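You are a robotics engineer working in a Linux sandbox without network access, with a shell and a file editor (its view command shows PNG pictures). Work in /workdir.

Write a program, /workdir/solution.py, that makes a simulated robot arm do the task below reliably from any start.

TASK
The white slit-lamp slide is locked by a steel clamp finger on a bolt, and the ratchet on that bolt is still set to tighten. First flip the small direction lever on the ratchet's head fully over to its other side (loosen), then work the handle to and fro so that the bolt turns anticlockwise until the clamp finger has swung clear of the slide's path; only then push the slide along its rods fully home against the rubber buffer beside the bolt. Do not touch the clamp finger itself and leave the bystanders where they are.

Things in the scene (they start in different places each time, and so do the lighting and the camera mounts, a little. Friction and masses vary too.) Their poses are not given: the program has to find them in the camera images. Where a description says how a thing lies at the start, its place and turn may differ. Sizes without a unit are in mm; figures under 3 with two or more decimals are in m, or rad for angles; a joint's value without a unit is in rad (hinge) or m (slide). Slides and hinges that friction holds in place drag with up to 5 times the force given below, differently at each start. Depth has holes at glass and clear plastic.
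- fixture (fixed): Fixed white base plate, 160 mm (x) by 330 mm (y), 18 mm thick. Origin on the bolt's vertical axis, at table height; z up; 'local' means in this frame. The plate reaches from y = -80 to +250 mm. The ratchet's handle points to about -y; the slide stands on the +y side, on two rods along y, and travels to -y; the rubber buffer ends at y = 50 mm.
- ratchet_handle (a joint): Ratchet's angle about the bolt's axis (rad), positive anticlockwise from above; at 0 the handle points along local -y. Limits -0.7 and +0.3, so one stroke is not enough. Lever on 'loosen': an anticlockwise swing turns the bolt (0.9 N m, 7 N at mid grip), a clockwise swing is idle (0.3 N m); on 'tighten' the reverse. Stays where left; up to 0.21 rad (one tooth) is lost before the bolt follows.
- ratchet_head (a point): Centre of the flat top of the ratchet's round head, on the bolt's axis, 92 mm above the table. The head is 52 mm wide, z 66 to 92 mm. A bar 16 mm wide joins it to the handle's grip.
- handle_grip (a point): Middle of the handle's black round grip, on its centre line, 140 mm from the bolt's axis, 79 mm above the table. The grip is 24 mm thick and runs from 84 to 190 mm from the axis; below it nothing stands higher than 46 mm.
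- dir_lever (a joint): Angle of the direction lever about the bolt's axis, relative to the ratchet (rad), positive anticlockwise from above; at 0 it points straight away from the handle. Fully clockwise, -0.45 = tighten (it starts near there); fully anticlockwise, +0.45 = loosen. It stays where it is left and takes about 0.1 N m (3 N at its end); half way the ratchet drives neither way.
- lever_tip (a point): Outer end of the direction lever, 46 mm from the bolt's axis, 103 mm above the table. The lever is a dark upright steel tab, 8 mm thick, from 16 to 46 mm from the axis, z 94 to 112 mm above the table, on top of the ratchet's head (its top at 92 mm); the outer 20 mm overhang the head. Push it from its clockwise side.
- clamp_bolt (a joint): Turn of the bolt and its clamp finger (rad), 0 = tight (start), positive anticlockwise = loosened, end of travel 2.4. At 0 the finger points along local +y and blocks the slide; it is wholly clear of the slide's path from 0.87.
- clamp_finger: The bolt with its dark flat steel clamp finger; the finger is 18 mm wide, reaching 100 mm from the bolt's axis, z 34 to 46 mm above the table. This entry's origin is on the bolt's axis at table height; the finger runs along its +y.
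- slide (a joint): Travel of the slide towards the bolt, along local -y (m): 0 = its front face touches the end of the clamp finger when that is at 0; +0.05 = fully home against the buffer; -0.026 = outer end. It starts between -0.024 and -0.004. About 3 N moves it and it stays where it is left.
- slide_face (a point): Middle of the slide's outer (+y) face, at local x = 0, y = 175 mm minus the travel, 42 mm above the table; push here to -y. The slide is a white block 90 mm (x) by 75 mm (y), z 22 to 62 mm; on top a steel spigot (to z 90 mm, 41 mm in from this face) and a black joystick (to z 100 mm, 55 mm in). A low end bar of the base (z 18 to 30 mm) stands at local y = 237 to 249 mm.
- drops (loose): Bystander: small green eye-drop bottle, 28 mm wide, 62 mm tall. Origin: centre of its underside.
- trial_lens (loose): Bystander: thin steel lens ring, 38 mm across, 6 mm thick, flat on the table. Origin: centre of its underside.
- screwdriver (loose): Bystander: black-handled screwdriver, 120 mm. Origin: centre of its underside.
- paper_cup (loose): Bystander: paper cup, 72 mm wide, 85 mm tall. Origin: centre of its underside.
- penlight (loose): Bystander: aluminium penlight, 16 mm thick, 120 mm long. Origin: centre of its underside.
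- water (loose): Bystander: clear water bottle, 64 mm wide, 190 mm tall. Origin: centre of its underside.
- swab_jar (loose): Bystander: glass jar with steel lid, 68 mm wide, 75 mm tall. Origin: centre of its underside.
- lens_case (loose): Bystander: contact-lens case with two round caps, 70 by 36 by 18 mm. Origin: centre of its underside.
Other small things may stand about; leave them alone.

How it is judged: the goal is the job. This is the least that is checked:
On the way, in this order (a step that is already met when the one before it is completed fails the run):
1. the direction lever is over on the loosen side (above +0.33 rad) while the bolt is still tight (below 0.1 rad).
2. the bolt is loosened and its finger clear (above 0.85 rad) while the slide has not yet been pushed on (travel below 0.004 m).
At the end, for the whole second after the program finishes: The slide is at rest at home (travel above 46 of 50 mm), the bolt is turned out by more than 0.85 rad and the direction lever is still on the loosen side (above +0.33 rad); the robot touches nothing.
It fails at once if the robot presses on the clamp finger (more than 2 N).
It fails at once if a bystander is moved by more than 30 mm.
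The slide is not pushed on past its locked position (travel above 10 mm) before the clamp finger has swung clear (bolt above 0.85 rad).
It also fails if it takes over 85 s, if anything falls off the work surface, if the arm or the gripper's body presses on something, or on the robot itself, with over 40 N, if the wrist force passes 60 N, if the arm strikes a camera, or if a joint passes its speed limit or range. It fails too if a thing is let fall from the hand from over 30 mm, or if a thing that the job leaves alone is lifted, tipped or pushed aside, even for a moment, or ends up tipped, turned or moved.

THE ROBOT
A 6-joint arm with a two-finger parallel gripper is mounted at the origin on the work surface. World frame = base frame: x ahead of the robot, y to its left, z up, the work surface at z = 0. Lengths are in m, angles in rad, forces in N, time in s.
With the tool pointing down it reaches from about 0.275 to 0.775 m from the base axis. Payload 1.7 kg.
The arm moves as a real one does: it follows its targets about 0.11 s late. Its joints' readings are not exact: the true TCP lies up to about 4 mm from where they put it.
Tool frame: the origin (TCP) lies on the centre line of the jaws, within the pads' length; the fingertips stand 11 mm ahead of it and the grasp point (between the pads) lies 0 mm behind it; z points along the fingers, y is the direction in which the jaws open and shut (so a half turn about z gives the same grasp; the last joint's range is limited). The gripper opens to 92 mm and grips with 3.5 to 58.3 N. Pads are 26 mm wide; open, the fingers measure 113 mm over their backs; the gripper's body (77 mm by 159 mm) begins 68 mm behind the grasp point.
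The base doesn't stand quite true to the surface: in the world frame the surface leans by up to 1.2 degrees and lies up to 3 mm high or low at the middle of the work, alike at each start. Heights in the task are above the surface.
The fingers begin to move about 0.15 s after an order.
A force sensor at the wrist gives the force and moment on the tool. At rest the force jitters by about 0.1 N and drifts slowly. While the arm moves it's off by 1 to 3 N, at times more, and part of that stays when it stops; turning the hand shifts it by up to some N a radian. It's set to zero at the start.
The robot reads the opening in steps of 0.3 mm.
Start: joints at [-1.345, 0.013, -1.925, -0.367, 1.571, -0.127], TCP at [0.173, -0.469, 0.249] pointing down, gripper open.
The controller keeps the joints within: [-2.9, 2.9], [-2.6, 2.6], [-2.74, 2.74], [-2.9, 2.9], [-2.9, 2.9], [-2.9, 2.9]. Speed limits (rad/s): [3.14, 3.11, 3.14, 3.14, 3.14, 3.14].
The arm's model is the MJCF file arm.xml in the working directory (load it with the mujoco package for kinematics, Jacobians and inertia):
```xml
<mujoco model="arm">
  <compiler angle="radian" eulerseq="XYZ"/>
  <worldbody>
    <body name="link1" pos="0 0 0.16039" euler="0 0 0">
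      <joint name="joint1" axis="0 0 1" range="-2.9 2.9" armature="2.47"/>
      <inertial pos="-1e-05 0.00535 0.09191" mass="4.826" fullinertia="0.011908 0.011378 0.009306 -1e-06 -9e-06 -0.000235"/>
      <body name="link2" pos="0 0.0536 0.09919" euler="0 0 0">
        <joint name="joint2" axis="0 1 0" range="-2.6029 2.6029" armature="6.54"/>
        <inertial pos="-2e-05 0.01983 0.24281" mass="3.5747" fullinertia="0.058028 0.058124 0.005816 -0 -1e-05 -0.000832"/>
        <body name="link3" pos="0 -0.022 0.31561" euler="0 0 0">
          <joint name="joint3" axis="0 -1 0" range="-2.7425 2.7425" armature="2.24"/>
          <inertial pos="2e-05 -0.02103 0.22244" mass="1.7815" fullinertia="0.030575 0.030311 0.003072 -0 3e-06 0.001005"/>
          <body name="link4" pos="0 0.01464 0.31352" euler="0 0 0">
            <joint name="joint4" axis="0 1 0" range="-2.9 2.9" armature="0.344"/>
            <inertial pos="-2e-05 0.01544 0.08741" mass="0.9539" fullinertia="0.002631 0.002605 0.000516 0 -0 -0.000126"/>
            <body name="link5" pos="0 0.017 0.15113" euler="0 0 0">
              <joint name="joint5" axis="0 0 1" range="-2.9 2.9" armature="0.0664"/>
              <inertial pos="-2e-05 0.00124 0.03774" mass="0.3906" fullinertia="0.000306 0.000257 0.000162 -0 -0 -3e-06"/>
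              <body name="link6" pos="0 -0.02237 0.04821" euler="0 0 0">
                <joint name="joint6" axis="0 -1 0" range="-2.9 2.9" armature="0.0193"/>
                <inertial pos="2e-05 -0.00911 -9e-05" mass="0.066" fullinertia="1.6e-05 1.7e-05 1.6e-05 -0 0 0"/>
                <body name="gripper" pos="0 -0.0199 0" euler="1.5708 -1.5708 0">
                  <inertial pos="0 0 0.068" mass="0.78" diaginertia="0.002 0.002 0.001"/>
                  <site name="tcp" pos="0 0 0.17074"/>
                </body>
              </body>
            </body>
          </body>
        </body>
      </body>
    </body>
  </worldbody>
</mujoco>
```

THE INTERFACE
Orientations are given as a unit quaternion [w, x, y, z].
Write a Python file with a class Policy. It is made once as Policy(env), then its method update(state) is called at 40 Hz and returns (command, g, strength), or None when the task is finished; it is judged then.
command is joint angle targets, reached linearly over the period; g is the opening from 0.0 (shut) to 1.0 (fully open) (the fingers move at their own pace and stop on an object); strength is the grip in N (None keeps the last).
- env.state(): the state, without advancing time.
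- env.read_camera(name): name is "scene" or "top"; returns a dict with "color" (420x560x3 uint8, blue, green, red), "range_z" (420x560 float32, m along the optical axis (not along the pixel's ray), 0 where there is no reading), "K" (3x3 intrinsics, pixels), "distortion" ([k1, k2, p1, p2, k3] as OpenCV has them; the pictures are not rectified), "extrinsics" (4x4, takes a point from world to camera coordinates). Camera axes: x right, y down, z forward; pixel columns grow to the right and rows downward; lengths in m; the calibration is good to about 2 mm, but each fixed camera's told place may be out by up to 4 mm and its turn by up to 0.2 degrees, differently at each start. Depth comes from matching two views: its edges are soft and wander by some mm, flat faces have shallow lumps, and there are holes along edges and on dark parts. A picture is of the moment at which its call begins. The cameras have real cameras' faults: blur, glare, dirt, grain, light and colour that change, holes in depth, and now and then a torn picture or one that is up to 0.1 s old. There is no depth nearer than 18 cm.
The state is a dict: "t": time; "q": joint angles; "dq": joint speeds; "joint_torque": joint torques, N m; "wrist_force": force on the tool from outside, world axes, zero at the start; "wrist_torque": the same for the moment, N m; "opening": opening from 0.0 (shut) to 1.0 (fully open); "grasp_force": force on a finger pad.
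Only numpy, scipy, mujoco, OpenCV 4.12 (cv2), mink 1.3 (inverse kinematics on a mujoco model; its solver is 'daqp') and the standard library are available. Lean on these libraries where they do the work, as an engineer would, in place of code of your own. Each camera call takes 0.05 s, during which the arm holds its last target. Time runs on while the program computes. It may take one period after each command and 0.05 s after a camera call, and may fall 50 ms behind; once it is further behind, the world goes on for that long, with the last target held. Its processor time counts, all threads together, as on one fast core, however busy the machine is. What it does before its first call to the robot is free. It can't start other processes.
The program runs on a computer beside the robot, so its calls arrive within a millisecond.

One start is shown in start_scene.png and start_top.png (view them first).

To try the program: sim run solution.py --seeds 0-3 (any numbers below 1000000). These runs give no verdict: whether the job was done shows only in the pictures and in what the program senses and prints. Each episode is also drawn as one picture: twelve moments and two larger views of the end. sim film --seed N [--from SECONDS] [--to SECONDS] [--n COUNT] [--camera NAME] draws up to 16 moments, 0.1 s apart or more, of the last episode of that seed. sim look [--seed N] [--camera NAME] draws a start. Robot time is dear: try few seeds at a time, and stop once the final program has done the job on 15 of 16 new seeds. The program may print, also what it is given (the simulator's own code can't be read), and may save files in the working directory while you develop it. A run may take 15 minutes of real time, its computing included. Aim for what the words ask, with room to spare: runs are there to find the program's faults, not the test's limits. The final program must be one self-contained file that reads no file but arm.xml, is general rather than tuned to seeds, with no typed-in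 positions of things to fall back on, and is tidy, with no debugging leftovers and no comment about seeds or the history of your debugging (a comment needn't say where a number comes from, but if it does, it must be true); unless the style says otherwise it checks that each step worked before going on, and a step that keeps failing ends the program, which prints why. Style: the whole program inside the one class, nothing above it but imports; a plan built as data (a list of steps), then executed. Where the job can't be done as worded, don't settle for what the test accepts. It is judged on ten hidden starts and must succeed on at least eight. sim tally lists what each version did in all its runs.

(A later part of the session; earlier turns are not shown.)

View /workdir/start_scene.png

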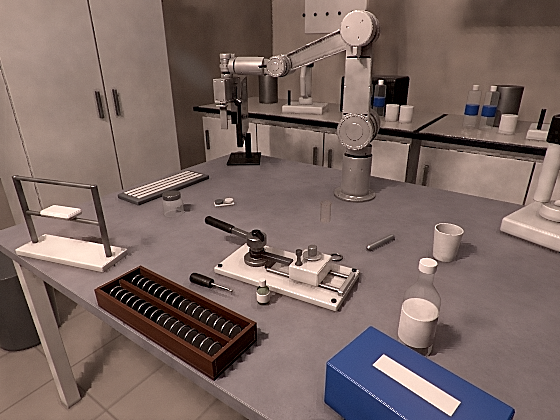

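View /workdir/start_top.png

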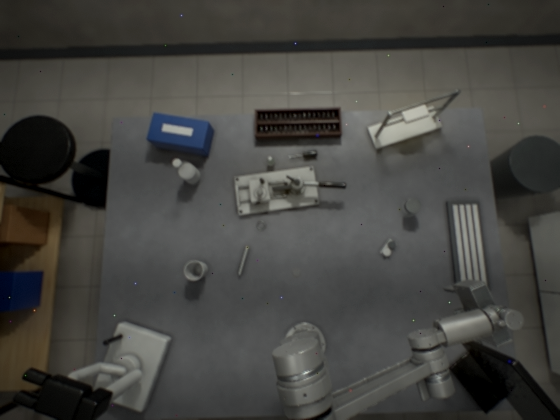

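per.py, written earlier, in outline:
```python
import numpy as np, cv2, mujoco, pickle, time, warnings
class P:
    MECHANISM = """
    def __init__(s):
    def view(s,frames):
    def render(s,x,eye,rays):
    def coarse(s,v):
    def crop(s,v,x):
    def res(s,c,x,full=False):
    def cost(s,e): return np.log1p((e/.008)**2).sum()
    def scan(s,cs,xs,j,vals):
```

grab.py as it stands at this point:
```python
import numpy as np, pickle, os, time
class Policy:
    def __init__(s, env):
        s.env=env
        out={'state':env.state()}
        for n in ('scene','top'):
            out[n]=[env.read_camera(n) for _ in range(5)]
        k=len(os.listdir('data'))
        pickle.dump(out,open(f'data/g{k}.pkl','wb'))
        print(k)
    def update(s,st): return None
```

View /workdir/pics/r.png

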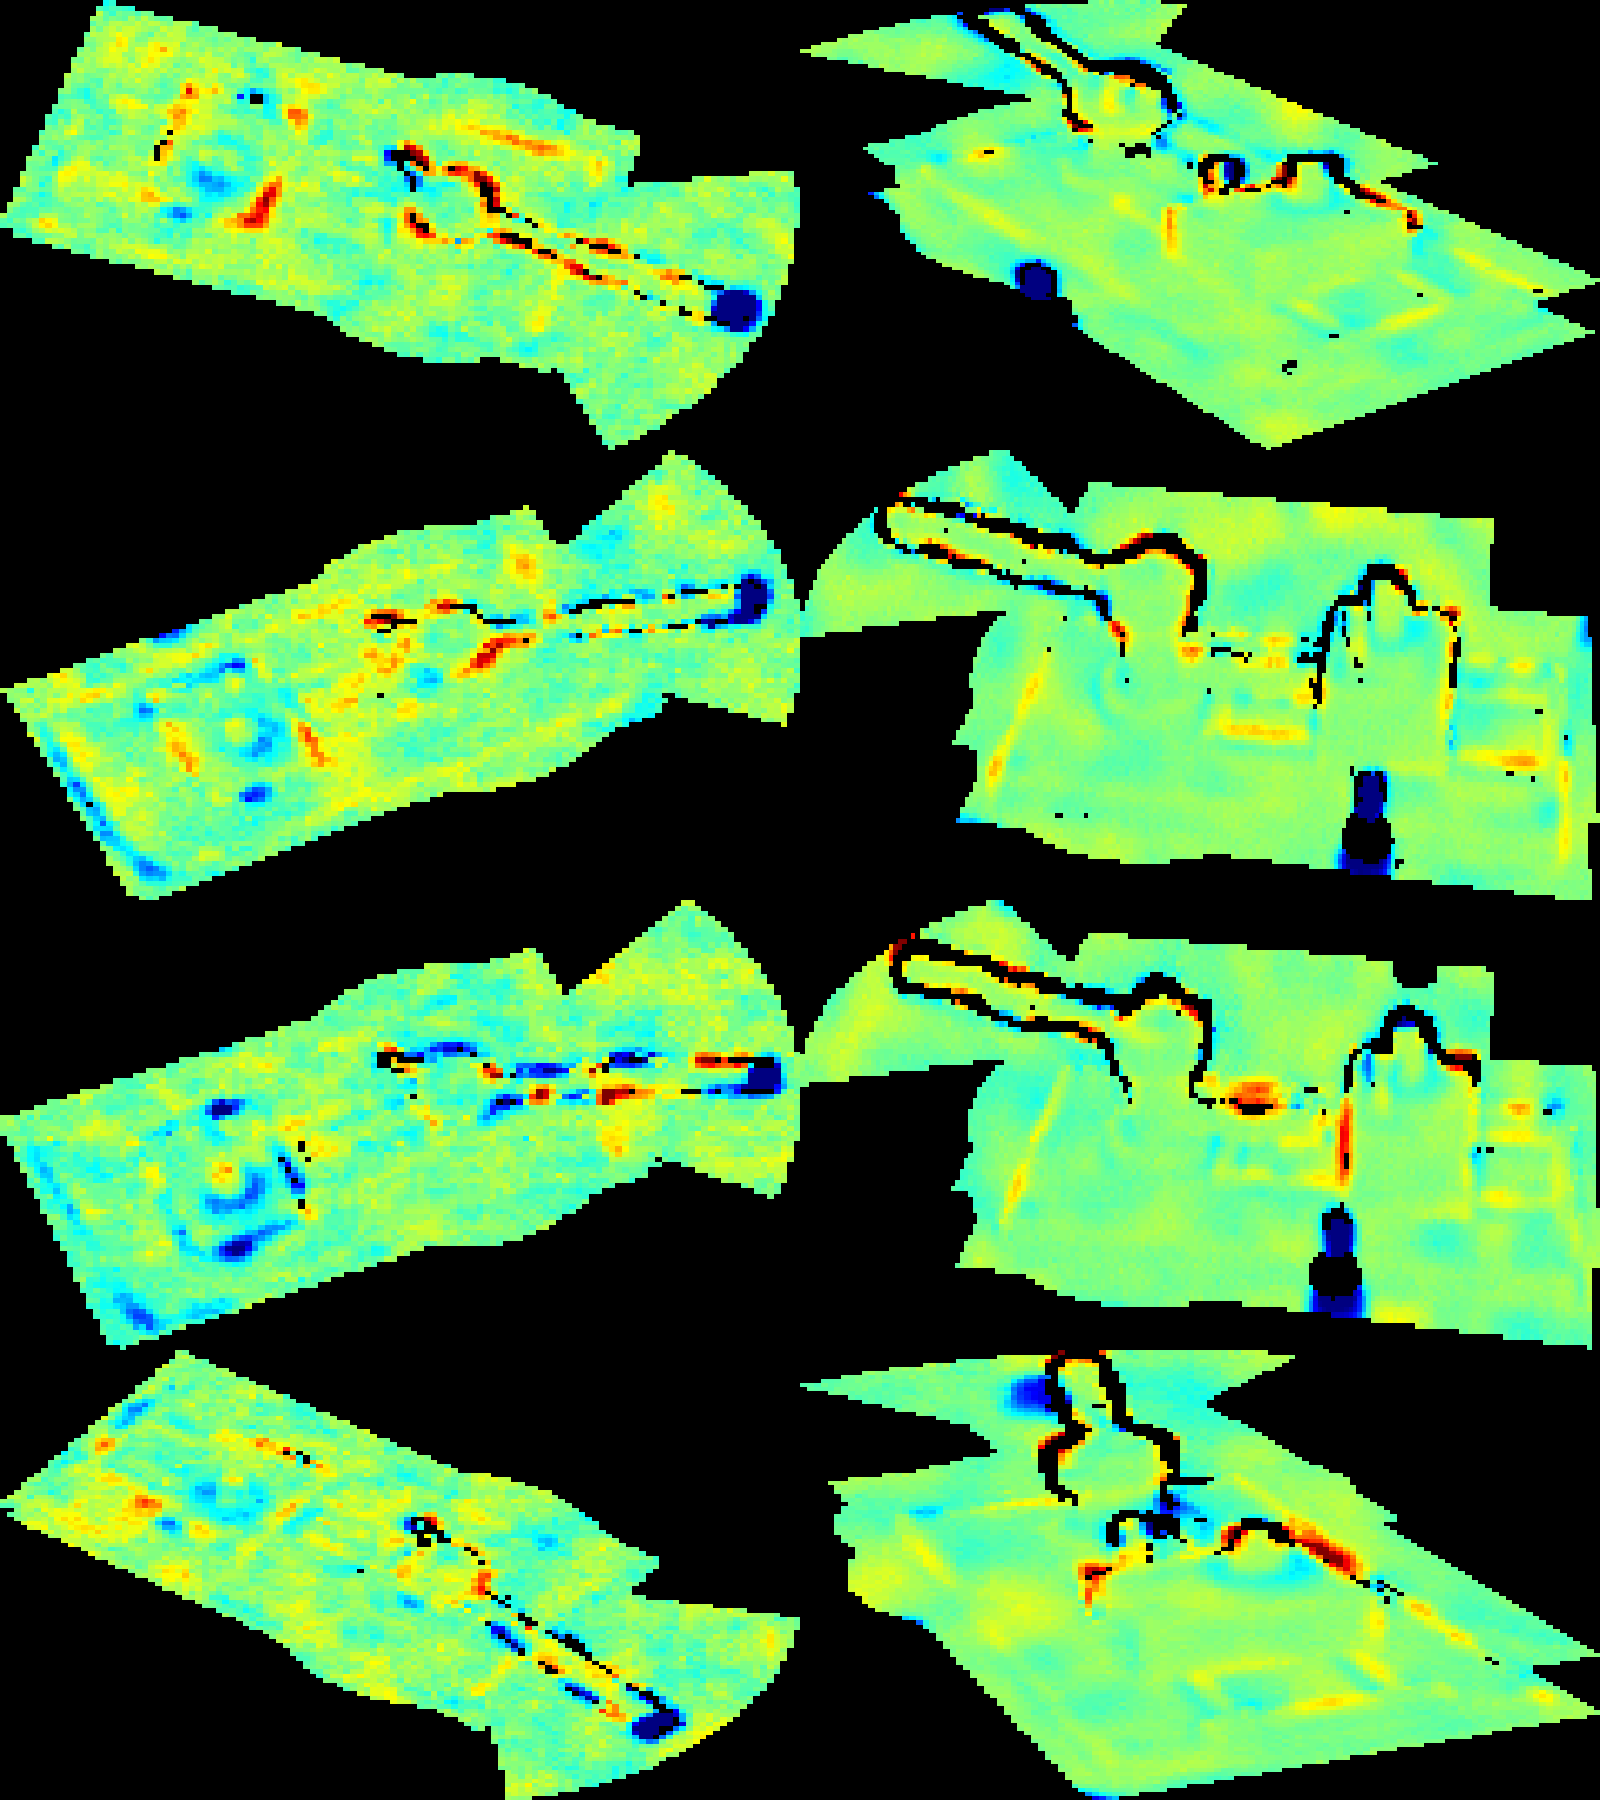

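```bash
cd /workdir; cat > t.py <<'E'
from per import *
p=P();D=pickle.load(open('data/g0.pkl','rb'));v=p.view(D['top']);x=np.array([0.5605,-0.0228,-0.321,-0.1373,-0.3834,-0.0092,-0.0096]);c=p.crop(v,x)
r=c['rays'][c['m']];h=p.render(x,c['eye'],r);g=np.zeros(1,np.int32)
h2=np.array([c['eye'][2]+a[2]*mujoco.mj_ray(p.m,p.d,c['eye'],a.copy(),None,1,-1,g) for a in r]);print((abs(h-h2)>1e-4).sum(),len(h),mujoco.__version__)
E
python t.py
```

```text
34 5806 3.10.0
```

```bash
cd /workdir; cat > t.py <<'E'
from per import *
import re
P.MECHANISM=re.sub(r'(<geom type="(box|cylinder)"[^>]*/>)',r'<body>\1</body>',P.MECHANISM)
p=P()
for k,x in((0,[0.5605,-0.0228,-0.321,-0.1373,-0.3834,-0.0092,-0.0096]),(3,[0.5676,-0.0934,-0.5511,-0.6948,0.4409,1.5114,0.05])):
  for n in('top','scene'):
    D=pickle.load(open(f'data/g{k}.pkl','rb'));v=p.view(D[n]);x=np.array(x);c=p.crop(v,x)
    r=c['rays'][c['m']];t=time.time();h=p.render(x,c['eye'],r);t=time.time()-t;g=np.zeros(1,np.int32)
    h2=np.array([c['eye'][2]+a[2]*mujoco.mj_ray(p.m,p.d,c['eye'],a.copy(),None,1,-1,g) for a in r]);print((abs(h-h2)>1e-4).sum(),len(h),t)
E
python t.py
```

```text
0 5806 0.0013282299041748047
0 9148 0.00466465950012207
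0 5519 0.0023097991943359375
0 7582 0.0035665035247802734
```

```bash
cd /workdir; cat > solution.py <<'E'
import cv2
import mink
import mujoco
import numpy as np


class Policy:
    """Flip the ratchet's lever, ratchet the clamp finger clear, push the slide home.

    The mechanism is found by fitting a ray-cast model of it to the depth pictures of both cameras.
    A hand pose is (x, y, z, yaw): the fingertips' place in the fixture's frame and the direction
    in which the jaws open, with the tool pointing down. Actions are generators that yield one
    command per control period.
    """

    class Fault(Exception):
        """A step did not work; the message says why."""

    PERIOD = 0.025
    TRIES = 3

    # The model's coordinates: the fixture's pose on the table, then its four joints.
    X, Y, YAW, HANDLE, LEVER, BOLT, SLIDE = range(7)
    NOMINAL = (0.0, 0.0, 0.0, -0.2, -0.45, 0.0, -0.014)
    FIT_STEPS = (0.002, 0.002, 0.012, 0.02, 0.08, 0.04, 0.002)
    SCANS = {HANDLE: (-0.74, 0.34, 0.02), LEVER: (-0.6, 0.6, 0.04),
             BOLT: (-0.1, 2.5, 0.05), SLIDE: (-0.03, 0.056, 0.002)}
    SHAPES = {
        "base": ['type="box" size=".08 .165 .009" pos="0 .085 .009"',
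                 'type="box" size=".045 .006 .006" pos="0 .243 .024"',
                 'type="box" size=".03 .006 .006" pos="0 .044 .024"',
                 'type="cylinder" size=".004" fromto=".026 .05 .025 .026 .24 .025"',
                 'type="cylinder" size=".004" fromto="-.026 .05 .025 -.026 .24 .025"',
                 'type="cylinder" size=".033 .006" pos="0 0 .024"',
                 'type="cylinder" size=".018 .018" pos="0 0 .048"'],
        "handle": ['type="cylinder" size=".026 .013" pos="0 0 .079"',
                   'type="box" size=".008 .03 .006" pos="0 -.054 .079"',
                   'type="cylinder" size=".012" fromto="0 -.084 .079 0 -.19 .079"'],
        "lever": ['type="cylinder" size=".01 .005" pos="0 0 .097"',
                  'type="box" size=".004 .015 .009" pos="0 .031 .103"'],
        "bolt": ['type="box" size=".009 .05 .006" pos="0 .05 .04"'],
        "slide": ['type="box" size=".045 .0375 .02" pos="0 .1375 .042"',
                  'type="cylinder" size=".011 .014" pos="-.012 .134 .076"',
                  'type="cylinder" size=".022 .002" pos="-.012 .134 .064"',
                  'type="cylinder" size=".006 .019" pos=".03 .12 .081"'],
    }
    MECHANISM = """
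        <mujoco><worldbody><geom type="plane" size="0 0 1"/>
          <body>
            <joint type="slide" axis="1 0 0"/><joint type="slide" axis="0 1 0"/><joint/>{base}
            <body><joint/>{handle}<body><joint/>{lever}</body></body>
            <body><joint/>{bolt}</body>
            <body><joint type="slide" axis="0 -1 0"/>{slide}</body>
          </body>
        </worldbody></mujoco>"""
    FRAMES = 5
    DEPTH_NOISE = 0.008
    MAX_MISFIT = 0.15

    TIP_AHEAD = 0.011
    FINGER_THICKNESS = 0.0105
    PAD_HALF_WIDTH = 0.013
    FULL_OPENING = 0.092
    GRIP_STRENGTH = 55.0
    TRAVEL_HEIGHT = 0.225
    HOVER_HEIGHT = 0.128
    BUMP_FORCE = 10.0

    LEVER_END = 0.45
    LEVER_RADIUS = 0.046
    LEVER_STOP_FORCE = 18.0
    LEVER_OVER = 0.25
    HANDLE_LIMIT = 0.3
    HANDLE_STROKE = (-0.6, 0.2)
    HANDLE_RADIUS = 0.16
    HANDLE_JAM_FORCE = 45.0
    GRIP_TOP = 0.091
    TOOTH = 0.21
    BOLT_CLEAR = 1.0
    BOLT_AIM = 1.1
    SLIDE_FACE = 0.175
    SLIDE_HOME = 0.05
    SLIDE_STOP_FORCE = 24.0

    def __init__(self, env):
        self.env = env
        self.arm = mink.Configuration(mujoco.MjModel.from_xml_path("arm.xml"))
        self.sensed_arm = mink.Configuration(self.arm.model)
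        self.tcp_task = mink.FrameTask("tcp", "site", position_cost=1.0, orientation_cost=0.3)
        self.limits = [mink.ConfigurationLimit(self.arm.model)]
        # Each shape has a body of its own: mj_multiRay can miss the ends of compound bodies.
        parts = {name: "".join(f"<body><geom {shape}/></body>" for shape in shapes)
                 + '<inertial pos="0 0 0" mass="1" diaginertia="1 1 1"/>'
                 for name, shapes in self.SHAPES.items()}
        self.model = mujoco.MjModel.from_xml_string(self.MECHANISM.format(**parts))
        self.data = mujoco.MjData(self.model)

        self.state = env.state()
        self.arm.update(self.state["q"])
        self.opening = 1.0
        self.tare = np.zeros(3)
        self.fits = {}          # the model's coordinates as each camera sees them
        self.seen = None        # their mean
        self.origin = None      # the fixture's frame in the world
        self.axes = None
        self.pose = None        # the commanded hand pose
        self.lookout = None     # a hand pose from which the arm hides nothing

        plan = [
            # (name, action, check)
            ("find the fixture", self.find_fixture, self.check_fit),
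            ("feel the ratchet's height", self.feel_height, self.check_height),
            ("flip the lever", self.flip_lever, self.check_lever),
            ("ratchet the finger clear", self.work_handle, self.check_bolt),
            ("push the slide home", self.push_slide, self.check_slide),
        ]
        self.commands = self.execute(plan)

    def update(self, state):
        self.state = state
        return next(self.commands, None)

    def execute(self, plan):
        for name, action, check in plan:
            for attempt in range(1, self.TRIES + 1):
                try:
                    yield from action()
                    print(f"{self.state['t']:.1f} s, {name}: {check()}")
                    break
                except self.Fault as fault:
                    print(f"{self.state['t']:.1f} s, {name}, try {attempt} failed: {fault}")
                    if self.pose is not None:
                        yield from self.look()
            else:
                print(f"Stopped: could not {name}.")
                return
        print("Done.")

    # ---------------------------------------------------------------- steps

    def find_fixture(self):
        yield from self.wait(self.PERIOD)
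        views = {name: self.read_view(name) for name in ("top", "scene")}
        guess = self.search_table(views["top"])
        crops = {name: self.crop(view, guess) for name, view in views.items()}
        self.fits = {name: guess.copy() for name in crops}
        self.scan_joint(crops, self.HANDLE)
        self.fits = {name: self.refine(crop, self.fits[name]) for name, crop in crops.items()}
        self.read_joints(crops)

        lean = np.mean([view["lean"] for view in views.values()], axis=0)
        level = np.mean([view["level"] for view in views.values()], axis=0)
        table = cv2.Rodrigues(lean)[0]
        self.origin = level + table @ [self.seen[self.X], self.seen[self.Y], 0.0]
        self.axes = table @ mink.SO3.from_z_radians(self.seen[self.YAW]).as_matrix()
        yield from self.wait(self.PERIOD)

    def feel_height(self):
        """Touch the top of the grip, so that heights hold in the arm's own terms."""
        self.adopt_start_pose()
        self.opening = 0.0
        angle = self.seen[self.HANDLE]
        above = self.on_handle(angle, self.GRIP_TOP + 0.014, radius=0.11)
        yield from self.approach(above)
        touched = yield from self.move_to(self.at_height(self.GRIP_TOP - 0.014), 0.01, stop_force=3.0)
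        self.height_error = self.sensed_pose()[2] - self.GRIP_TOP
        yield from self.move_to(self.at_height(self.HOVER_HEIGHT), 0.15)
        if not touched:
            raise self.Fault("the grip was not under the fingertips")
        self.origin = self.origin + self.axes[:, 2] * self.height_error
        self.pose[2] -= self.height_error

    def flip_lever(self):
        """Sweep the shut fingers round just above the head until the lever is felt at its stop."""
        self.opening = 0.0
        first = self.seen[self.HANDLE] + min(self.seen[self.LEVER], -self.LEVER_END) - 0.35
        last = self.HANDLE_LIMIT + self.LEVER_END + 0.3
        yield from self.approach(self.behind_lever(first))
        stopped = yield from self.follow(lambda s: self.behind_lever(first + s * (last - first)),
                                         (last - first) / 0.3, stop_force=self.LEVER_STOP_FORCE)
        reached = first + self.progress * (last - first)
        yield from self.follow(lambda s: self.behind_lever(reached - 0.25 * s), 0.5)
        if not stopped:
            raise self.Fault("the lever's stop was not felt")
        yield from self.look()

    def work_handle(self):
        """Swing the grip to and fro between the jaws, with enough play for the arc not to bind."""
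        back, forward = self.HANDLE_STROKE
        strokes = int(np.ceil((self.BOLT_AIM - self.seen[self.BOLT]) / (forward - back - self.TOOTH)))
        angle, height = self.seen[self.HANDLE], 0.066
        self.opening = 0.06 / self.FULL_OPENING
        yield from self.approach(self.on_handle(angle, height))
        self.opening = 0.028 / self.FULL_OPENING
        yield from self.wait(0.6)
        try:
            for goal in [back, forward] * strokes:
                jammed = yield from self.follow(
                    lambda s: self.on_handle(angle + s * (goal - angle), height),
                    0.4 + abs(goal - angle) / 0.55, stop_force=self.HANDLE_JAM_FORCE)
                if jammed:
                    raise self.Fault("the handle jammed")
                angle = goal
        except self.Fault:
            yield from self.let_go()
            raise
        yield from self.let_go()
        yield from self.look()

    def push_slide(self):
        """Push the slide's outer face with the shut fingers until the buffer is felt."""
        self.check_bolt()
        self.opening = 0.0
        height = 0.042

        def at_travel(travel):
            return np.array([0.0, self.SLIDE_FACE - travel + self.PAD_HALF_WIDTH, height, 0.0])

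        yield from self.approach(at_travel(self.seen[self.SLIDE] - 0.014))
        stopped = yield from self.move_to(at_travel(self.SLIDE_HOME - 0.012), 0.03, self.SLIDE_STOP_FORCE)
        if not stopped:
            stopped = yield from self.move_to(at_travel(self.SLIDE_HOME + 0.016), 0.008, self.SLIDE_STOP_FORCE)
        self.felt_travel = at_travel(0.0)[1] - self.sensed_pose()[1]
        yield from self.move_to(self.pose + [0.0, 0.012, 0.0, 0.0], 0.03)
        if not stopped:
            raise self.Fault("the buffer was not felt")
        yield from self.look()

    # --------------------------------------------------------------- checks

    def check_fit(self):
        gap = np.linalg.norm((self.fits["top"] - self.fits["scene"])[:2])
        report = f"{self.misfit:.0%} of the depth disagrees, the cameras differ by {gap * 1000:.0f} mm"
        if self.misfit > self.MAX_MISFIT or gap > 0.02:
            raise self.Fault(report)
        return report

    def check_height(self):
        return f"{self.height_error * 1000:+.1f} mm from where it was seen"

    def check_lever(self):
        report = f"lever seen at {self.seen[self.LEVER]:+.2f} rad"
        if self.seen[self.LEVER] < self.LEVER_OVER:
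            raise self.Fault(report)
        return report

    def check_bolt(self):
        report = f"bolt seen at {self.seen[self.BOLT]:.2f} rad"
        if self.seen[self.BOLT] < self.BOLT_CLEAR:
            raise self.Fault(report)
        return report

    def check_slide(self):
        report = f"slide seen at {self.seen[self.SLIDE] * 1000:.0f} mm, felt at {self.felt_travel * 1000:.0f} mm"
        if self.seen[self.SLIDE] < self.SLIDE_HOME - 0.005:
            raise self.Fault(report)
        return f"{report}, {self.check_bolt()}, {self.check_lever()}"

    # ----------------------------------------------------------- hand poses

    def at_height(self, height):
        return np.array([self.pose[0], self.pose[1], height, self.pose[3]])

    def on_handle(self, angle, height, radius=HANDLE_RADIUS):
        return np.array([radius * np.sin(angle), -radius * np.cos(angle), height, angle])

    def behind_lever(self, angle):
        """A finger's back against the lever's clockwise side, slanted to bear on the very tip."""
        def turned(turn, x, y):
            return mink.SO3.from_z_radians(turn).apply(np.array([x, y, 0.0]))[:2]

        yaw = angle + 0.2
        place = turned(angle, 0.004, self.LEVER_RADIUS) + turned(yaw, self.FINGER_THICKNESS, -0.002)
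        return np.array([*place, 0.097, yaw])

    def adopt_start_pose(self):
        """Express the start pose in the fixture's frame, on the half turn that suits the last joint."""
        if self.pose is not None:
            return
        q = self.state["q"]
        self.start_rotation = self.arm.get_transform_frame_to_world("tcp", "site").rotation()
        jaws = self.axes.T @ self.start_rotation.as_matrix()[:, 1]
        yaw = np.arctan2(jaws[1], jaws[0])
        # The yaw at which the last joint is at mid range once the arm faces the fixture.
        neutral = yaw + np.arctan2(self.origin[1], self.origin[0]) - q[0] - self.LAST_JOINT_SENSE * q[5]
        self.start_yaw = yaw - np.pi * np.round(neutral / np.pi)
        self.lookout = np.array([*self.sensed_pose(), self.start_yaw])
        self.pose = self.lookout.copy()

    LAST_JOINT_SENSE = -1

    def sensed_pose(self):
        """The fingertips' place in the fixture's frame, by the joints' readings."""
        self.sensed_arm.update(self.state["q"])
        tcp = self.sensed_arm.get_transform_frame_to_world("tcp", "site")
        return self.axes.T @ (tcp.apply(np.array([0.0, 0.0, self.TIP_AHEAD])) - self.origin)

    # --------------------------------------------------------------- motion

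    def command(self):
        return self.arm.q.copy(), self.opening, self.GRIP_STRENGTH

    def aim(self, pose):
        """Solve the joints for a hand pose."""
        rotation = mink.SO3.from_z_radians(pose[3] - self.start_yaw) @ self.start_rotation
        place = self.origin + self.axes @ pose[:3] + [0.0, 0.0, self.TIP_AHEAD]
        self.tcp_task.set_target(mink.SE3.from_rotation_and_translation(rotation, place))
        for _ in range(2):
            velocity = mink.solve_ik(self.arm, [self.tcp_task], self.PERIOD, "daqp", 1e-6, limits=self.limits)
            self.arm.integrate_inplace(velocity, self.PERIOD)
        self.pose = np.array(pose)

    def wait(self, duration):
        for _ in range(round(duration / self.PERIOD)):
            yield self.command()

    def settle(self):
        """Let the arm come to rest and take the wrist force then as zero."""
        yield from self.wait(0.25)
        forces = []
        for _ in range(4):
            yield self.command()
            forces.append(self.state["wrist_force"])
        self.tare = np.mean(forces, axis=0)

    def follow(self, path, duration, stop_force=np.inf, ramp=0.3):
        """Follow path(s) from s = 0 to 1. Returns whether the wrist force stopped the motion."""
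        count = max(2, round(duration / self.PERIOD))
        times = (np.arange(count) + 0.5) * self.PERIOD
        speeds = np.sin(np.pi / 2 * np.minimum(np.minimum(times, times[::-1]) / ramp, 1.0)) ** 2
        for self.progress in np.cumsum(speeds) / speeds.sum():
            if np.linalg.norm(self.state["wrist_force"] - self.tare) > stop_force:
                return True
            self.aim(path(self.progress))
            yield self.command()
        return False

    def move_to(self, goal, speed, stop_force=np.inf):
        start, ramp = self.pose.copy(), np.clip(1.3 * speed, 0.2, 0.6)
        duration = max(np.linalg.norm((goal - start)[:3]) / speed, abs(goal[3] - start[3]) / 1.2)
        return (yield from self.follow(lambda s: start + s * (goal - start), duration + ramp, stop_force, ramp))

    def approach(self, goal):
        """Come over the goal and lower the hand onto it, stopping if anything is in the way."""
        if self.pose[2] > self.TRAVEL_HEIGHT - 0.02:
            yield from self.move_to(np.array([*goal[:2], self.TRAVEL_HEIGHT, goal[3]]), 0.45)
        yield from self.move_to(np.array([*goal[:2], self.HOVER_HEIGHT, goal[3]]), 0.2)
        yield from self.settle()
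        if (yield from self.move_to(goal, 0.06, self.BUMP_FORCE)):
            raise self.Fault("the hand met something on its way down")
        yield from self.settle()

    def let_go(self):
        self.opening = 0.06 / self.FULL_OPENING
        yield from self.wait(0.5)

    def look(self):
        """Withdraw the arm and measure the mechanism's joints."""
        if not np.allclose(self.pose, self.lookout):
            yield from self.move_to(self.at_height(self.TRAVEL_HEIGHT), 0.25)
            yield from self.move_to(self.lookout, 0.45)
        self.read_joints({name: self.crop(self.read_view(name), fit) for name, fit in self.fits.items()})
        yield from self.wait(self.PERIOD)

    # --------------------------------------------------------------- vision

    def read_view(self, name):
        """A camera's rays and points, from several frames, in a frame levelled on the table."""
        frames = [self.env.read_camera(name) for _ in range(self.FRAMES)]
        depths = np.sort([frame["range_z"] for frame in frames], axis=0)
        count = (depths > 0).sum(axis=0)
        middle = np.minimum(self.FRAMES - (count + 1) // 2, self.FRAMES - 1)
        agree = (depths > 0) & (abs(depths - np.take_along_axis(depths, middle[None], 0)) < 0.012)
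        depth = (depths * agree).sum(axis=0) / np.maximum(agree.sum(axis=0), 1)
        valid = count > self.FRAMES / 2

        camera = frames[0]
        pixels = np.indices(depth.shape)[::-1].reshape(2, -1).T.astype(float)
        flat = cv2.undistortPoints(pixels[:, None], camera["K"], np.asarray(camera["distortion"], float))
        to_world = np.linalg.inv(camera["extrinsics"])
        eye = to_world[:3, 3]
        rays = np.dstack([flat.reshape(*depth.shape, 2), np.ones(depth.shape)]) @ to_world[:3, :3].T

        points = (eye + rays * depth[..., None])[valid]
        reach = np.hypot(points[:, 0], points[:, 1])
        points = points[(reach > 0.25) & (reach < 0.8) & (abs(points[:, 1]) < points[:, 0])
                        & (abs(points[:, 2]) < 0.03)]
        design = np.c_[points[:, :2], np.ones(len(points))]
        inliers = np.ones(len(points), bool)
        for tolerance in (0.012, 0.008, 0.005, 0.005, 0.005):
            plane = np.linalg.lstsq(design[inliers], points[inliers, 2], rcond=None)[0]
            inliers = abs(points[:, 2] - design @ plane) < tolerance

        lean, level = np.array([plane[1], -plane[0], 0.0]), np.array([0.0, 0.0, plane[2]])
        table = cv2.Rodrigues(lean)[0]
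        eye, rays = (eye - level) @ table, rays @ table
        return {"eye": eye, "rays": rays, "points": eye + rays * depth[..., None], "valid": valid,
                "lean": lean, "level": level}

    def cast(self, coordinates, eye, rays):
        """The heights at which rays meet the model."""
        self.data.qpos[:] = coordinates
        mujoco.mj_kinematics(self.model, self.data)
        count = rays.size // 3
        distances = np.zeros(count)
        mujoco.mj_multiRay(self.model, self.data, eye, rays.ravel(), None, 1, -1,
                           np.zeros(count, np.int32), distances, None, count, 10.0)
        return eye[2] + distances.reshape(rays.shape[:-1]) * rays[..., 2]

    def search_table(self, view):
        """The fixture's rough pose: the best match of its height map, over all places and turns."""
        cell, half = 0.008, 35
        x_edges, y_edges = np.arange(-0.1, 1.1, cell), np.arange(-0.8, 0.8, cell)
        x, y, z = view["points"][view["valid"] & (view["points"][..., 2] > -0.02)].T
        total, count = (cv2.GaussianBlur(np.histogram2d(x, y, (x_edges, y_edges), weights=w)[0], (0, 0), 0.7)
                        for w in (np.minimum(z, 0.13), None))
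        heights = (total / (count + 1e-3)).astype(np.float32)

        x, y = (np.indices((2 * half + 1, 2 * half + 1)) - half) * cell
        template = self.cast(self.NOMINAL, np.array([0.0, 0.0, 5.0]), np.dstack([x, y, np.full_like(x, -5.0)]))
        template = cv2.GaussianBlur(template.astype(np.float32), (0, 0), 0.7)
        mask = ((abs(x) < 0.095) & (y > -0.095) & (y < 0.265)).astype(np.float32)
        matches = []
        for degrees in range(-180, 180, 6):
            turn = cv2.getRotationMatrix2D((half, half), degrees, 1.0)
            errors = cv2.matchTemplate(heights, cv2.warpAffine(template, turn, mask.shape), cv2.TM_SQDIFF,
                                       mask=cv2.warpAffine(mask, turn, mask.shape))
            error, _, (column, row), _ = cv2.minMaxLoc(errors)
            matches.append((error, x_edges[row + half] + cell / 2, y_edges[column + half] + cell / 2,
                            np.radians(degrees)))
        return np.array([*min(matches)[1:], *self.NOMINAL[self.HANDLE:]])

    def crop(self, view, coordinates):
        """The part of a view in which the mechanism can appear."""
        eye, rays = view["eye"], view["rays"]
        outline = [(x, y, 0.0) for x in (-0.11, 0.095) for y in (-0.095, 0.265)]
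        outline += [(x, y, 0.115) for x in (-0.06, 0.06) for y in (-0.04, 0.2)]
        outline += [(0.215 * np.sin(a), -0.215 * np.cos(a), z)
                    for a in (-0.85, -0.5, -0.2, 0.1, 0.45) for z in (0.06, 0.1)]
        corners = np.array(outline) @ mink.SO3.from_z_radians(coordinates[self.YAW]).as_matrix().T
        sights = corners + [coordinates[self.X], coordinates[self.Y], 0.0] - eye
        nearest = np.argmax(sights @ (rays / np.linalg.norm(rays, axis=2, keepdims=True)).reshape(-1, 3).T, axis=1)
        hull = cv2.convexHull(np.column_stack(np.unravel_index(nearest, rays.shape[:2])[::-1]).astype(np.int32))
        inside = cv2.fillConvexPoly(np.zeros(rays.shape[:2], np.uint8), hull, 1) > 0
        left, top, width, height = cv2.boundingRect(hull)
        box = np.s_[top:top + height, left:left + width]
        used = (inside & view["valid"])[box]
        return {"eye": eye, "rays": rays[box][inside[box]], "inside": inside[box], "used": used,
                "heights": view["points"][box][used][:, 2]}

    def residuals(self, crop, coordinates):
        """Modelled less measured height at each pixel, in units of the noise, with edges as soft as the camera's."""
        heights = np.zeros(crop["inside"].shape)
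        heights[crop["inside"]] = self.cast(coordinates, crop["eye"], crop["rays"])
        return (cv2.GaussianBlur(heights, (0, 0), 1.0)[crop["used"]] - crop["heights"]) / self.DEPTH_NOISE

    def refine(self, crop, coordinates):
        """Robust Gauss-Newton fit; the differences span about a pixel, as the ray casts are stepped."""
        steps = np.array(self.FIT_STEPS)
        for _ in range(6):
            errors = self.residuals(crop, coordinates)
            jacobian = np.transpose([self.residuals(crop, coordinates + step) - self.residuals(crop, coordinates - step)
                                     for step in np.diag(steps)]) / 2
            weights = 1 / np.sqrt(1 + errors ** 2)
            change = np.linalg.lstsq(jacobian * weights[:, None], errors * weights, rcond=None)[0]
            coordinates = coordinates - steps * np.clip(change, -3, 3)
        return coordinates

    def scan_joint(self, crops, joint):
        """Set a joint to the value, of its whole range, that best explains both cameras' views."""
        def cost(value):
            for fit in self.fits.values():
                fit[joint] = value
            return sum(np.log1p(self.residuals(crop, self.fits[name]) ** 2).sum() for name, crop in crops.items())

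        low, high, step = self.SCANS[joint]
        rough = min(np.arange(low + step, high, 2 * step), key=cost)
        best = min(rough + step * np.arange(-1.5, 2.0, 0.5), key=cost)
        for fit in self.fits.values():
            fit[joint] = best

    def read_joints(self, crops):
        for joint in (self.HANDLE, self.BOLT, self.SLIDE, self.LEVER):
            self.scan_joint(crops, joint)
        self.seen = np.mean(list(self.fits.values()), axis=0)
        self.misfit = max(np.mean(abs(self.residuals(crop, self.fits[name])) > 1.5) for name, crop in crops.items())
E
cat > off.py <<'E'
import pickle,time,numpy as np,itertools,mink
from solution import Policy
np.set_printoptions(precision=4,suppress=True,linewidth=150)
class Env:
    def __init__(s,k): s.D=pickle.load(open(f'data/g{k}.pkl','rb')); s.c={n:itertools.cycle(s.D[n]) for n in('top','scene')}
    def state(s): return s.D['state']
    def read_camera(s,n): return next(s.c[n])
for k in range(12):
    e=Env(k);p=Policy(e);t=time.process_time();list(p.find_fixture());t=time.process_time()-t
    p.adopt_start_pose()
    print(k,round(t,2),p.seen,p.check_fit(),p.fits['top'][2]-p.fits['scene'][2],p.lookout)
    for g in (p.behind_lever(-1.2),p.behind_lever(1.05),p.on_handle(-.6,.066),np.array([0,.226,.225,0])):
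        for _ in p.move_to(g,.3):pass
        print('    ',p.arm.q,end='')
    print()
p.arm.update(e.state()['q']);a=p.arm.get_transform_frame_to_world('tcp','site').rotation()
p.arm.update(e.state()['q']+[0,0,0,0,0,.1]);b=p.arm.get_transform_frame_to_world('tcp','site').rotation();print((b@a.inverse()).log(),a.as_matrix())
E
OMP_NUM_THREADS=1 python off.py
```

```text
0 3.42 [ 0.5544 -0.0248 -0.3303 -0.12   -0.38    0.     -0.011 ] 2% of the depth disagrees, the cameras differ by 12 mm 0.0041040677969028105 [-0.2159 -0.5401  0.2477 -2.4585]
     [-0.17    0.5477 -1.748  -0.7237  1.5705 -0.4105]     [-0.0842  0.3872 -2.0118 -0.8291  1.57   -2.5747]     [-0.4207  0.2843 -2.3575 -1.0702  1.5698 -1.0612]     [ 0.1921  0.4911 -1.3563 -0.2758  1.5698 -1.0484]
1 3.44 [ 0.6043  0.0337  0.4299 -0.28   -0.42    0.     -0.006 ] 1% of the depth disagrees, the cameras differ by 7 mm 0.003920528212775387 [-0.5977 -0.2747  0.2502 -0.0772]
     [-0.0131  0.661  -1.5482 -0.6392  1.5718  2.1277]     [-0.022   0.4502 -1.9095 -0.7876  1.5708 -0.1312]     [-0.3215  0.5969 -1.8121 -0.8382  1.5721  1.4193]     [ 0.3208  0.2097 -1.7435 -0.3824  1.5721  1.4616]
2 2.82 [ 0.5729  0.0074  0.4477 -0.35   -0.48   -0.025  -0.015 ] 3% of the depth disagrees, the cameras differ by 3 mm -0.0074769019590681385 [-0.5632 -0.2553  0.2491 -0.0949]
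     [-0.0544  0.5813 -1.6955 -0.7069  1.5718  2.0686]     [-0.0738  0.3756 -2.0375 -0.841   1.5708 -0.2007]     [-0.3816  0.5528 -1.898  -0.88    1.5721  1.3415]     [ 0.2932  0.0828 -1.9015 -0.4135  1.5721  1.4163]
3 2.92 [ 0.5708 -0.09   -0.5529 -0.2    -0.46    0.     -0.009 ] 2% of the depth disagrees, the cameras differ by 7 mm 0.008531388456332722 [-0.1393 -0.5278  0.2447 -2.2359]
     [-0.2856  0.5967 -1.6559 -0.6805  1.5706 -0.3035]     [-0.19    0.4488 -1.9041 -0.783   1.5698 -2.4579]     [-0.4921  0.2953 -2.3248 -1.0484  1.5699 -0.9101]     [ 0.053   0.626  -1.1408 -0.195   1.5698 -0.965 ]
4 3.02 [ 0.5539 -0.1103  0.0453 -0.4    -0.46    0.     -0.016 ] 3% of the depth disagrees, the cameras differ by 4 mm -0.005945641323473444 [-0.3944 -0.3383  0.2456  0.3075]
     [-0.279   0.5667 -1.7129 -0.7097  1.5716  2.2464]     [-0.2689  0.3617 -2.0473 -0.837   1.571   0.0065]     [-0.605   0.4673 -2.0445 -0.9412  1.572   1.5204]     [ 0.0905  0.189  -1.7668 -0.3852  1.572   1.6159]
5 3.4 [ 0.6176  0.0309 -0.0853 -0.19   -0.42   -0.025  -0.02  ] 2% of the depth disagrees, the cameras differ by 5 mm 0.004470255332930592 [-0.3977 -0.5323  0.248  -2.7035]
     [-0.0523  0.702  -1.4655 -0.5956  1.5703 -0.5379]     [ 0.0081  0.5153 -1.7927 -0.7384  1.5701 -2.7274]     [-0.3008  0.4499 -2.066  -0.9445  1.5697 -1.1863]     [ 0.2873  0.5846 -1.2043 -0.2175  1.5696 -1.1983]
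6 2.96 [ 0.5087  0.0466  0.3779 -0.06   -0.36    0.     -0.011 ] 2% of the depth disagrees, the cameras differ by 5 mm 0.0034534900844286343 [-0.4991 -0.354   0.2461 -0.0252]
     [ 0.0051  0.4337 -1.9322 -0.7959  1.5717  2.198 ]     [ 0.0075  0.2254 -2.2454 -0.8988  1.5709 -0.0496]     [-0.3602  0.3708 -2.2073 -1.0072  1.5721  1.4327]     [ 0.4126  0.0068 -1.972  -0.4082  1.572   1.6055]
7 3.34 [ 0.6102  0.0984  0.1087 -0.31   -0.34    0.025  -0.025 ] 3% of the depth disagrees, the cameras differ by 3 mm 0.005898141590835307 [-0.4934 -0.5139  0.2461 -2.8976]
     [ 0.0641  0.7001 -1.4654 -0.5935  1.5702 -0.6154]     [ 0.114   0.505  -1.8066 -0.7418  1.5702 -2.8155]     [-0.1992  0.4711 -2.0214 -0.9212  1.5697 -1.2787]     [ 0.4075  0.5286 -1.2908 -0.248   1.5697 -1.2721]
8 3.84 [ 0.6371  0.1449  0.0231 -0.13   -0.4     0.     -0.017 ] 7% of the depth disagrees, the cameras differ by 1 mm 0.01913715391352893 [-0.4752 -0.6004  0.2473 -2.812 ]
     [ 0.1227  0.7964 -1.2928 -0.5171  1.5704 -0.4713]     [ 0.188   0.6071 -1.6352 -0.6726  1.57   -2.656 ]     [-0.0967  0.501  -1.9707 -0.9001  1.5697 -1.0906]     [ 0.4434  0.7516 -0.9335 -0.1135  1.5696 -1.1505]
9 3.39 [ 0.6321 -0.0261 -0.0082 -0.16   -0.36    0.025  -0.007 ] 2% of the depth disagrees, the cameras differ by 8 mm 0.005885896288317727 [-0.4527 -0.4435  0.247   0.361 ]
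     [-0.1298  0.7407 -1.3993 -0.5702  1.5715  2.4491]     [-0.0917  0.5356 -1.7588 -0.7225  1.5712  0.2373]     [-0.3983  0.533  -1.9204 -0.883   1.572   1.7806]     [ 0.2064  0.5155 -1.3144 -0.2595  1.572   1.7853]
10 3.25 [ 0.5816  0.065   0.0846 -0.35   -0.42   -0.025  -0.022 ] 2% of the depth disagrees, the cameras differ by 2 mm 0.01608595955685091 [-0.4501 -0.495   0.2456 -2.8735]
     [ 0.0125  0.619  -1.6144 -0.6615  1.5702 -0.6429]     [ 0.0613  0.4278 -1.9384 -0.7966  1.5702 -2.8441]     [-0.2726  0.4149 -2.1256 -0.9692  1.5696 -1.328 ]     [ 0.3741  0.4195 -1.457  -0.3052  1.5697 -1.2814]
11 3.23 [ 0.6107 -0.0717 -0.1408 -0.21   -0.44    0.     -0.009 ] 2% of the depth disagrees, the cameras differ by 7 mm 0.006289500374000334 [-0.3754 -0.4512  0.2474 -2.648 ]
     [-0.2116  0.697  -1.4806 -0.6056  1.5701 -0.6417]     [-0.1652  0.5004 -1.824  -0.7548  1.5702 -2.8452]     [-0.4805  0.4815 -2.0177 -0.9279  1.5695 -1.3106]     [ 0.1329  0.5029 -1.3346 -0.2662  1.5695 -1.2971]
[-0.      0.0001 -0.1   ] [[ 0.3456 -0.9384 -0.0003]
 [-0.9384 -0.3456  0.0013]
 [-0.0014 -0.0002 -1.    ]]
```

```bash
cd /workdir; python - <<'E'
s=open('solution.py').read()
s=s.replace("""- q[0] - self.LAST_JOINT_SENSE * q[5]
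        self.start_yaw = yaw - np.pi * np.round(neutral / np.pi)""","""- q[0] + q[5]
        self.start_yaw = yaw - np.pi * np.round((neutral - self.MIDDLE_YAW) / np.pi)""")
s=s.replace("    LAST_JOINT_SENSE = -1\n\n","")
s=s.replace("    BUMP_FORCE = 10.0\n","    MIDDLE_YAW = 0.1\n    BUMP_FORCE = 10.0\n")
open('solution.py','w').write(s)
E
mkdir -p logs
cat > tail.txt <<'E'

import pickle as _pk
_Base=Policy
class Policy(_Base):
    log=[]; imgs=[]
    def read_joints(s,crops):
        _Base.read_joints(s,crops); print('   seen',np.round(s.seen,3),round(s.misfit,3)); s.imgs.append((crops,{k:v.copy() for k,v in s.fits.items()}))
    def update(s,st):
        c=_Base.update(s,st)
        if s.pose is not None: s.log.append(np.r_[st['t'],s.pose,s.sensed_pose(),s.axes.T@(st['wrist_force']-s.tare),st['opening'],st['grasp_force']])
        if c is None:
            n='logs/%d_%d.pkl'%(s.origin[0]*1000,s.origin[1]*1000); print(n); _pk.dump((np.array(s.log),s.imgs),open(n,'wb'))
        return c
E
cat solution.py tail.txt > dev.py; sim run dev.py --seeds 0-1; python -c "import matplotlib"
```

```text
seed 0: ran (54.64 s, 2.64 s of it while the program computed)
  peaks (forces smoothed over 0.04 s; joint_speed as a share of its limit): {'wrist_N': 36.78, 'joint_speed': 0.37}
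  printed:
       seen [ 0.555 -0.025 -0.33  -0.12  -0.38   0.    -0.01 ] 0.023
    1.8 s, find the fixture: 2% of the depth disagrees, the cameras differ by 12 mm
    8.1 s, feel the ratchet's height: +2.9 mm from where it was seen
       seen [ 0.555 -0.025 -0.33  -0.03   0.38   0.    -0.01 ] 0.022
    20.2 s, flip the lever: lever seen at +0.38 rad
       seen [ 0.555 -0.025 -0.33   0.16   0.42   1.025 -0.01 ] 0.021
    38.3 s, ratchet the finger clear: bolt seen at 1.03 rad
       seen [ 0.555 -0.025 -0.33   0.16   0.42   1.025  0.051] 0.02
    53.3 s, push the slide home: slide seen at 51 mm, felt at 47 mm, bolt seen at 1.03 rad, lever seen at +0.42 rad
    Done.
    logs/554_-24.pkl
seed 1: ran (61.51 s, 3.66 s of it while the program computed)
  peaks (forces smoothed over 0.04 s; joint_speed as a share of its limit): {'wrist_N': 48.43, 'joint_speed': 0.4}
  printed:
       seen [ 0.604  0.034  0.433 -0.29  -0.42   0.    -0.007] 0.018
    1.6 s, find the fixture: 2% of the depth disagrees, the cameras differ by 7 mm
    7.1 s, feel the ratchet's height: +4.2 mm from where it was seen
       seen [ 0.604  0.034  0.433 -0.27   0.44   0.    -0.006] 0.015
    18.9 s, flip the lever: lever seen at +0.44 rad
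    25.1 s, ratchet the finger clear, try 1 failed: the handle jammed
       seen [ 0.604  0.034  0.433 -0.46   0.46   0.    -0.006] 0.019
       seen [ 0.604  0.034  0.433  0.18   0.42   1.025 -0.007] 0.019
    45.1 s, ratchet the finger clear: bolt seen at 1.03 rad
       seen [0.604 0.034 0.433 0.18  0.42  1.025 0.051] 0.02
    60.2 s, push the slide home: slide seen at 51 mm, felt at 52 mm, bolt seen at 1.03 rad, lever seen at +0.42 rad
    Done.
    logs/604_33.pkl
seed 0 drawn, picture: /workdir/pics/film_14_0.png
seed 1 drawn, picture: /workdir/pics/film_14_1.png
2 run
Traceback (most recent call last):
  File "<string>", line 1, in <module>
    import matplotlib
ModuleNotFoundError: No module named 'matplotlib'
```

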